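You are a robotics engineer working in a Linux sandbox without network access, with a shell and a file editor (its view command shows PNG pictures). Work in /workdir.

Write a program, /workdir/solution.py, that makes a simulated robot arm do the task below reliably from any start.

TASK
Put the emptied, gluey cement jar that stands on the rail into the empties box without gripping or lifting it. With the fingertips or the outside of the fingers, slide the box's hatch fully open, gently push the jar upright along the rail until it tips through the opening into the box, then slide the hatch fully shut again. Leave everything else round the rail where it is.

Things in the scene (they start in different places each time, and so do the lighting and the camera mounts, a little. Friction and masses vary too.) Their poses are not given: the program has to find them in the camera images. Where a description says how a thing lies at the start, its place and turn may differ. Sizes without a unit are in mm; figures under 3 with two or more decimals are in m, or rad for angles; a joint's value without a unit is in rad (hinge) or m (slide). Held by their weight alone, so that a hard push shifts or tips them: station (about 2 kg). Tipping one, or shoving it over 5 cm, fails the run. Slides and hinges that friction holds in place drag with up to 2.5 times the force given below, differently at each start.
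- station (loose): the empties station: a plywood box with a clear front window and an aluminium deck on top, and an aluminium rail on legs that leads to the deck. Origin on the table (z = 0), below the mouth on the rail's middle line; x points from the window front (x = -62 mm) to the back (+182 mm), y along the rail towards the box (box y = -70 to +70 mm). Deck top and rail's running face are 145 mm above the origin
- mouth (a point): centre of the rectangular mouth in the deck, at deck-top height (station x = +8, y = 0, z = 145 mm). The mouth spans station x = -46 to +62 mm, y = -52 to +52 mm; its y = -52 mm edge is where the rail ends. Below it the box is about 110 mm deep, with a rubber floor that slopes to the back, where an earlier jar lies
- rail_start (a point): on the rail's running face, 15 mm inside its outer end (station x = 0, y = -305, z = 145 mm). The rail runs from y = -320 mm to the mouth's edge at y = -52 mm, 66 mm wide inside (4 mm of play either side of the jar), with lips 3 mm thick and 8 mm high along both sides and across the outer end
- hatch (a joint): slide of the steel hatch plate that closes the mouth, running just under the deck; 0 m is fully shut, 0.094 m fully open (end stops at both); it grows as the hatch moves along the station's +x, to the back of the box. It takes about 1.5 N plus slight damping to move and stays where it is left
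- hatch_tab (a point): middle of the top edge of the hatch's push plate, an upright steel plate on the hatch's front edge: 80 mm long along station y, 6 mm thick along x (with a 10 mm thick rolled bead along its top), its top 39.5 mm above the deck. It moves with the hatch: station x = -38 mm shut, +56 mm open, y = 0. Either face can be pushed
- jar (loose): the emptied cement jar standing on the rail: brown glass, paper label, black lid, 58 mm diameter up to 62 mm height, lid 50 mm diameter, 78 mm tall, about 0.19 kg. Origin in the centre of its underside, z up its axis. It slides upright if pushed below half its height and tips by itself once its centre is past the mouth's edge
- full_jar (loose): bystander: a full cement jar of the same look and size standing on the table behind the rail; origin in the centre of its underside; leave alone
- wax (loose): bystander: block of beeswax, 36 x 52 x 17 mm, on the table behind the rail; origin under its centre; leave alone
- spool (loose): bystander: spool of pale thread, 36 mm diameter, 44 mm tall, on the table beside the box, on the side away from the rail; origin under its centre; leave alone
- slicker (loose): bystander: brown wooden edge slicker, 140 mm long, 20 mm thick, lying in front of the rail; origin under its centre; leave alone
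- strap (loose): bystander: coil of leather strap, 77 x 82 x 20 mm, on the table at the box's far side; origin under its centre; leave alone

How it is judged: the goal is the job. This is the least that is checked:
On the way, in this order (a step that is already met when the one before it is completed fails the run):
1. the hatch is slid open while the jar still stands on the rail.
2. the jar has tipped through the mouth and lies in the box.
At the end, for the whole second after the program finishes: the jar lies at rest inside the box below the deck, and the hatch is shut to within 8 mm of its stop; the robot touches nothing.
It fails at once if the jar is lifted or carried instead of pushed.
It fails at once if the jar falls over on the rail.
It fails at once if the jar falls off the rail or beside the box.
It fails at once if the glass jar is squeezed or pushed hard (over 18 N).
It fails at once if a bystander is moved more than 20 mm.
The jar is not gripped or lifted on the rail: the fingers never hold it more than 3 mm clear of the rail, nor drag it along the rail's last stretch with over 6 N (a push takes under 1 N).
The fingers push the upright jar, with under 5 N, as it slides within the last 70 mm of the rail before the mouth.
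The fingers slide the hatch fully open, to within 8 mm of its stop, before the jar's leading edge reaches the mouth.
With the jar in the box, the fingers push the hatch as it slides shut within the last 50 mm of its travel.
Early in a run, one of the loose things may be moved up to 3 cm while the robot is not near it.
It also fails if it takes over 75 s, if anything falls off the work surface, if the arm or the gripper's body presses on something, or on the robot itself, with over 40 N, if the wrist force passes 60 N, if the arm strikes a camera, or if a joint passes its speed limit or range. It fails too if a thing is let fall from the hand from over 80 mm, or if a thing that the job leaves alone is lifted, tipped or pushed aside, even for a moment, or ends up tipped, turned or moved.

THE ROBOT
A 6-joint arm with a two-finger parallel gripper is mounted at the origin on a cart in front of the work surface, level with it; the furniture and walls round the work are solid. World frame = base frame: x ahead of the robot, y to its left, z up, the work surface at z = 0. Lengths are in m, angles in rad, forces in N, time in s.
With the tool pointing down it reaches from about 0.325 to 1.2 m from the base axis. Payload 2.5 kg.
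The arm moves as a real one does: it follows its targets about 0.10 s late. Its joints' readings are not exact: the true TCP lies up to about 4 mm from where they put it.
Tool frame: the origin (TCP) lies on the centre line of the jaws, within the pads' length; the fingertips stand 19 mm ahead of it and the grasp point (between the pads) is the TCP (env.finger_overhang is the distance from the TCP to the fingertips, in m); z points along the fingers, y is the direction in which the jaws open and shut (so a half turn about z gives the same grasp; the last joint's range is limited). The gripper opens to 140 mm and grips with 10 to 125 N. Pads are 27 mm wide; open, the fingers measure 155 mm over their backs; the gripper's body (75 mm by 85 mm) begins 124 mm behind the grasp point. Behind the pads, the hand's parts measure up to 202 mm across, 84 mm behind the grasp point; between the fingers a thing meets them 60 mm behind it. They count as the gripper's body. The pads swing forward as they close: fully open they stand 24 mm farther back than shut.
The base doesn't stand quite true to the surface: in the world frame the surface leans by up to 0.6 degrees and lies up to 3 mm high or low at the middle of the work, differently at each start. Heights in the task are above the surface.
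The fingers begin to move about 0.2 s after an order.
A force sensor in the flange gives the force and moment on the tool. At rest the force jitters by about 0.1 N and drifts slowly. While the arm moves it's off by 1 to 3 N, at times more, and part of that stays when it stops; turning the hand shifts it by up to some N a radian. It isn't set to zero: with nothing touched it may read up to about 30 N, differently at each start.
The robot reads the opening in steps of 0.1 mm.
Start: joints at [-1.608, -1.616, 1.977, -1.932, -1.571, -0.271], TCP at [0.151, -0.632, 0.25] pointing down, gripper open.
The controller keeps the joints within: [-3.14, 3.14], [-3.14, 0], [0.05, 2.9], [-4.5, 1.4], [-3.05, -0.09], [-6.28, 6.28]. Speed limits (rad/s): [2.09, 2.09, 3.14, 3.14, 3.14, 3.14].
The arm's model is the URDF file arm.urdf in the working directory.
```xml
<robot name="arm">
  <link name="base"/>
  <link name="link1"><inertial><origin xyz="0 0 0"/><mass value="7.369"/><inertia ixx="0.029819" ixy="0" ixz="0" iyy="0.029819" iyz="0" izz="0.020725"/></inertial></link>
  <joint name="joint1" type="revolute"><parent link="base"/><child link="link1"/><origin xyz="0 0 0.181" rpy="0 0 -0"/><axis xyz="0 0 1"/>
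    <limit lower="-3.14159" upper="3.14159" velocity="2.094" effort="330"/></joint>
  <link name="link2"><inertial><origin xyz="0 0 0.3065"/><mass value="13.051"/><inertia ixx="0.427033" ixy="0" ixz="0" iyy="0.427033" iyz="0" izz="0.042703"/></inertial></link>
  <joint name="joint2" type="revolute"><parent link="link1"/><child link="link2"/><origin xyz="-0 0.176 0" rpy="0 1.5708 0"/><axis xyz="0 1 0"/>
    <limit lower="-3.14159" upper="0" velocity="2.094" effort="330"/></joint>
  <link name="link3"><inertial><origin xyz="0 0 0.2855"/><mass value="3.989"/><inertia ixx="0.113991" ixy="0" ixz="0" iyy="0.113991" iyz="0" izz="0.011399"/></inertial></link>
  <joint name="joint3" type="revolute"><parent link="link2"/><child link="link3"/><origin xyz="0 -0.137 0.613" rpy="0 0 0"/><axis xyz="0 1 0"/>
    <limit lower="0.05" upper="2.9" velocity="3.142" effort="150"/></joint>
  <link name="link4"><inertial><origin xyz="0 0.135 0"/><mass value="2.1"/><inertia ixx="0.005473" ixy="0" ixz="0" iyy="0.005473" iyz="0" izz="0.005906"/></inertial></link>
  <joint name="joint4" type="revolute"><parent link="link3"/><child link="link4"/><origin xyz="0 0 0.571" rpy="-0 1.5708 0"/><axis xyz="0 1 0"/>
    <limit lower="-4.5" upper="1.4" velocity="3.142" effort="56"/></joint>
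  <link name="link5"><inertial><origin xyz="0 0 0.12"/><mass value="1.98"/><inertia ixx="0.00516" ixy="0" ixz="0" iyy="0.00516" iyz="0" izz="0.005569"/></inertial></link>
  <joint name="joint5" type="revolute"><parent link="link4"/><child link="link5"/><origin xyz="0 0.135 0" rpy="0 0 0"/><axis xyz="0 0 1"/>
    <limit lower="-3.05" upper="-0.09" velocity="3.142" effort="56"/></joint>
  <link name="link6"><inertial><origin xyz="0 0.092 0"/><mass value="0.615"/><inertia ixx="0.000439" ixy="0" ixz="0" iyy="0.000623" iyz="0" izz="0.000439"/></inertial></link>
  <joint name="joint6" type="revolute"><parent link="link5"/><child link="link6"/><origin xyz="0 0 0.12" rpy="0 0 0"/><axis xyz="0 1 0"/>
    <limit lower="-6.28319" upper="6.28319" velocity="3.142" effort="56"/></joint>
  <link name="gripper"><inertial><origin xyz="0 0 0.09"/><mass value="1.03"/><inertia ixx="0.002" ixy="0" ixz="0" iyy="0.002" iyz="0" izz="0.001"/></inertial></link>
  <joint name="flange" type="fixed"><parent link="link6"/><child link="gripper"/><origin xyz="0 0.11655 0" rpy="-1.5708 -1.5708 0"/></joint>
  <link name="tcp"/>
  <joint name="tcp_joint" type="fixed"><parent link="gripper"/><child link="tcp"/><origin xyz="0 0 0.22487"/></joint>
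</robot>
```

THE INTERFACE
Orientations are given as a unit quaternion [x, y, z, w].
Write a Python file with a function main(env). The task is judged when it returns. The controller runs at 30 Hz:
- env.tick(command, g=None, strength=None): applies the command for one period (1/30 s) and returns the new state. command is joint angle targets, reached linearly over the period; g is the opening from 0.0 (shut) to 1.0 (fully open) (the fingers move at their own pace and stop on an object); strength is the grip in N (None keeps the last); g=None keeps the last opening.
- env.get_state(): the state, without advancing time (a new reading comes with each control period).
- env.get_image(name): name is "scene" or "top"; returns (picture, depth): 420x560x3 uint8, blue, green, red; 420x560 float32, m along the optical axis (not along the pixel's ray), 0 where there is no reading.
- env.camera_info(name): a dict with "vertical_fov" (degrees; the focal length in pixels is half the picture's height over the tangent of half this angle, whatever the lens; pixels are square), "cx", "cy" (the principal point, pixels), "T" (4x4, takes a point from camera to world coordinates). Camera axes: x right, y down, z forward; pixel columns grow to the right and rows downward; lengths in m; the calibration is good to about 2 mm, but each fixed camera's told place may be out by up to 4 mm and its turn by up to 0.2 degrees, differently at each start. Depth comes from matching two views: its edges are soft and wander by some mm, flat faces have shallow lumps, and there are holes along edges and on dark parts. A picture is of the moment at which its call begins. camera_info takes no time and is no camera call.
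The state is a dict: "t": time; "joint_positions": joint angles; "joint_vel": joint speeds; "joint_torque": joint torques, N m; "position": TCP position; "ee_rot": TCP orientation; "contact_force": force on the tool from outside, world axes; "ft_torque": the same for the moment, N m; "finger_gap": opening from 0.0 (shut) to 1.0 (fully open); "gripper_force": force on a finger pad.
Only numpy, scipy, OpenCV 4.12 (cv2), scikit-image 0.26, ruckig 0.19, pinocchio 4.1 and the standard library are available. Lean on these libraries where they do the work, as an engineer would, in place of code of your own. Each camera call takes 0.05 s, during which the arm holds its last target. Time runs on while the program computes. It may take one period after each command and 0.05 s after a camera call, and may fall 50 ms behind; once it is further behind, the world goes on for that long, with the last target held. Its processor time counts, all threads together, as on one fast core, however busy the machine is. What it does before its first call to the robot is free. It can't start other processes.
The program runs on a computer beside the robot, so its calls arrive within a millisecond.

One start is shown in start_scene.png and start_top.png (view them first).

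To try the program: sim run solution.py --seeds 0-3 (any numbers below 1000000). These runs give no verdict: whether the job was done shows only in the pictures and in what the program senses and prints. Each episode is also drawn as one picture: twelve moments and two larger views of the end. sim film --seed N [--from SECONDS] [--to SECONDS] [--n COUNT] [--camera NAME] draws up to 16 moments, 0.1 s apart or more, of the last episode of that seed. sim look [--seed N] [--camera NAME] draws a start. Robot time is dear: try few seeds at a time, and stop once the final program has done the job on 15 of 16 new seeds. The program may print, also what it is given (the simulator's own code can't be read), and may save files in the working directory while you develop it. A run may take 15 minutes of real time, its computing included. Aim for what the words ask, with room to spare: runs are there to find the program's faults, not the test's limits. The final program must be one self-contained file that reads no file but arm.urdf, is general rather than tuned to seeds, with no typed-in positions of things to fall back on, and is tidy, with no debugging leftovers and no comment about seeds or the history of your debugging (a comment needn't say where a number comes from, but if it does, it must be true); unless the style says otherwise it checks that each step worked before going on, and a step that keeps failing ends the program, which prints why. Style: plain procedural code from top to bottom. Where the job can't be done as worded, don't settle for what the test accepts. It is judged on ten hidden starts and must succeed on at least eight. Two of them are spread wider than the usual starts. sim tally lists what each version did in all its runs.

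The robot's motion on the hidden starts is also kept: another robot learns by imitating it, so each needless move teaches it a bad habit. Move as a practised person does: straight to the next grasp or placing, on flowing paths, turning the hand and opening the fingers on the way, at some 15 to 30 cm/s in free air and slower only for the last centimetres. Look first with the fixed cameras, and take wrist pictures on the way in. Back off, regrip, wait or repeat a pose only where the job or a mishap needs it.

View /workdir/start_scene.png

View /workdir/start_top.png

```bash
cd /workdir; ls -la; sim --help; cat arm.urdf | head -50; nproc; python3 --version
```

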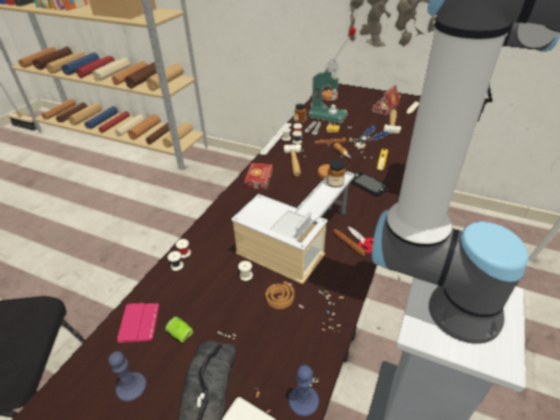

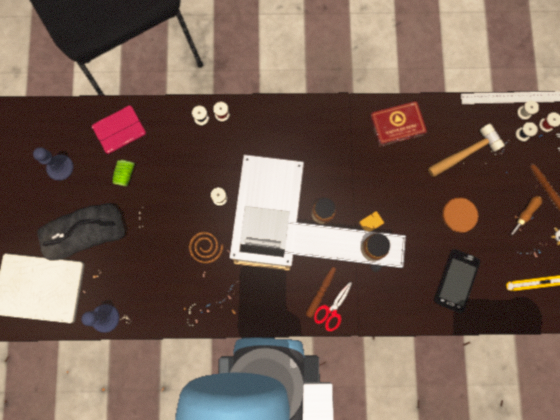

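```text
total 660
drwxr-xr-x  3 agent agent   4096 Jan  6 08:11 .
drwxr-xr-x 23 root  root    4096 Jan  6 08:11 ..
-rw-r--r--  1 agent agent   2862 Jan  1  1970 arm.urdf
drwxr-xr-x  2 agent agent   4096 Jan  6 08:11 pics
-rw-r--r--  1 agent agent 282784 Jan  1  1970 start_scene.png
-rw-r--r--  1 agent agent 369159 Jan  1  1970 start_top.png
usage: sim [-h] {run,look,film,tally} ...

positional arguments:
  {run,look,film,tally}

options:
  -h, --help            show this help message and exit
<robot name="arm">
  <link name="base"/>
  <link name="link1"><inertial><origin xyz="0 0 0"/><mass value="7.369"/><inertia ixx="0.029819" ixy="0" ixz="0" iyy="0.029819" iyz="0" izz="0.020725"/></inertial></link>
  <joint name="joint1" type="revolute"><parent link="base"/><child link="link1"/><origin xyz="0 0 0.181" rpy="0 0 -0"/><axis xyz="0 0 1"/>
    <limit lower="-3.14159" upper="3.14159" velocity="2.094" effort="330"/></joint>
  <link name="link2"><inertial><origin xyz="0 0 0.3065"/><mass value="13.051"/><inertia ixx="0.427033" ixy="0" ixz="0" iyy="0.427033" iyz="0" izz="0.042703"/></inertial></link>
  <joint name="joint2" type="revolute"><parent link="link1"/><child link="link2"/><origin xyz="-0 0.176 0" rpy="0 1.5708 0"/><axis xyz="0 1 0"/>
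    <limit lower="-3.14159" upper="0" velocity="2.094" effort="330"/></joint>
  <link name="link3"><inertial><origin xyz="0 0 0.2855"/><mass value="3.989"/><inertia ixx="0.113991" ixy="0" ixz="0" iyy="0.113991" iyz="0" izz="0.011399"/></inertial></link>
  <joint name="joint3" type="revolute"><parent link="link2"/><child link="link3"/><origin xyz="0 -0.137 0.613" rpy="0 0 0"/><axis xyz="0 1 0"/>
    <limit lower="0.05" upper="2.9" velocity="3.142" effort="150"/></joint>
  <link name="link4"><inertial><origin xyz="0 0.135 0"/><mass value="2.1"/><inertia ixx="0.005473" ixy="0" ixz="0" iyy="0.005473" iyz="0" izz="0.005906"/></inertial></link>
  <joint name="joint4" type="revolute"><parent link="link3"/><child link="link4"/><origin xyz="0 0 0.571" rpy="-0 1.5708 0"/><axis xyz="0 1 0"/>
    <limit lower="-4.5" upper="1.4" velocity="3.142" effort="56"/></joint>
  <link name="link5"><inertial><origin xyz="0 0 0.12"/><mass value="1.98"/><inertia ixx="0.00516" ixy="0" ixz="0" iyy="0.00516" iyz="0" izz="0.005569"/></inertial></link>
  <joint name="joint5" type="revolute"><parent link="link4"/><child link="link5"/><origin xyz="0 0.135 0" rpy="0 0 0"/><axis xyz="0 0 1"/>
    <limit lower="-3.05" upper="-0.09" velocity="3.142" effort="56"/></joint>
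  <link name="link6"><inertial><origin xyz="0 0.092 0"/><mass value="0.615"/><inertia ixx="0.000439" ixy="0" ixz="0" iyy="0.000623" iyz="0" izz="0.000439"/></inertial></link>
  <joint name="joint6" type="revolute"><parent link="link5"/><child link="link6"/><origin xyz="0 0 0.12" rpy="0 0 0"/><axis xyz="0 1 0"/>
    <limit lower="-6.28319" upper="6.28319" velocity="3.142" effort="56"/></joint>
  <link name="gripper"><inertial><origin xyz="0 0 0.09"/><mass value="1.03"/><inertia ixx="0.002" ixy="0" ixz="0" iyy="0.002" iyz="0" izz="0.001"/></inertial></link>
  <joint name="flange" type="fixed"><parent link="link6"/><child link="gripper"/><origin xyz="0 0.11655 0" rpy="-1.5708 -1.5708 0"/></joint>
  <link name="tcp"/>
  <joint name="tcp_joint" type="fixed"><parent link="gripper"/><child link="tcp"/><origin xyz="0 0 0.22487"/></joint>
</robot>4
Python 3.13.15
```

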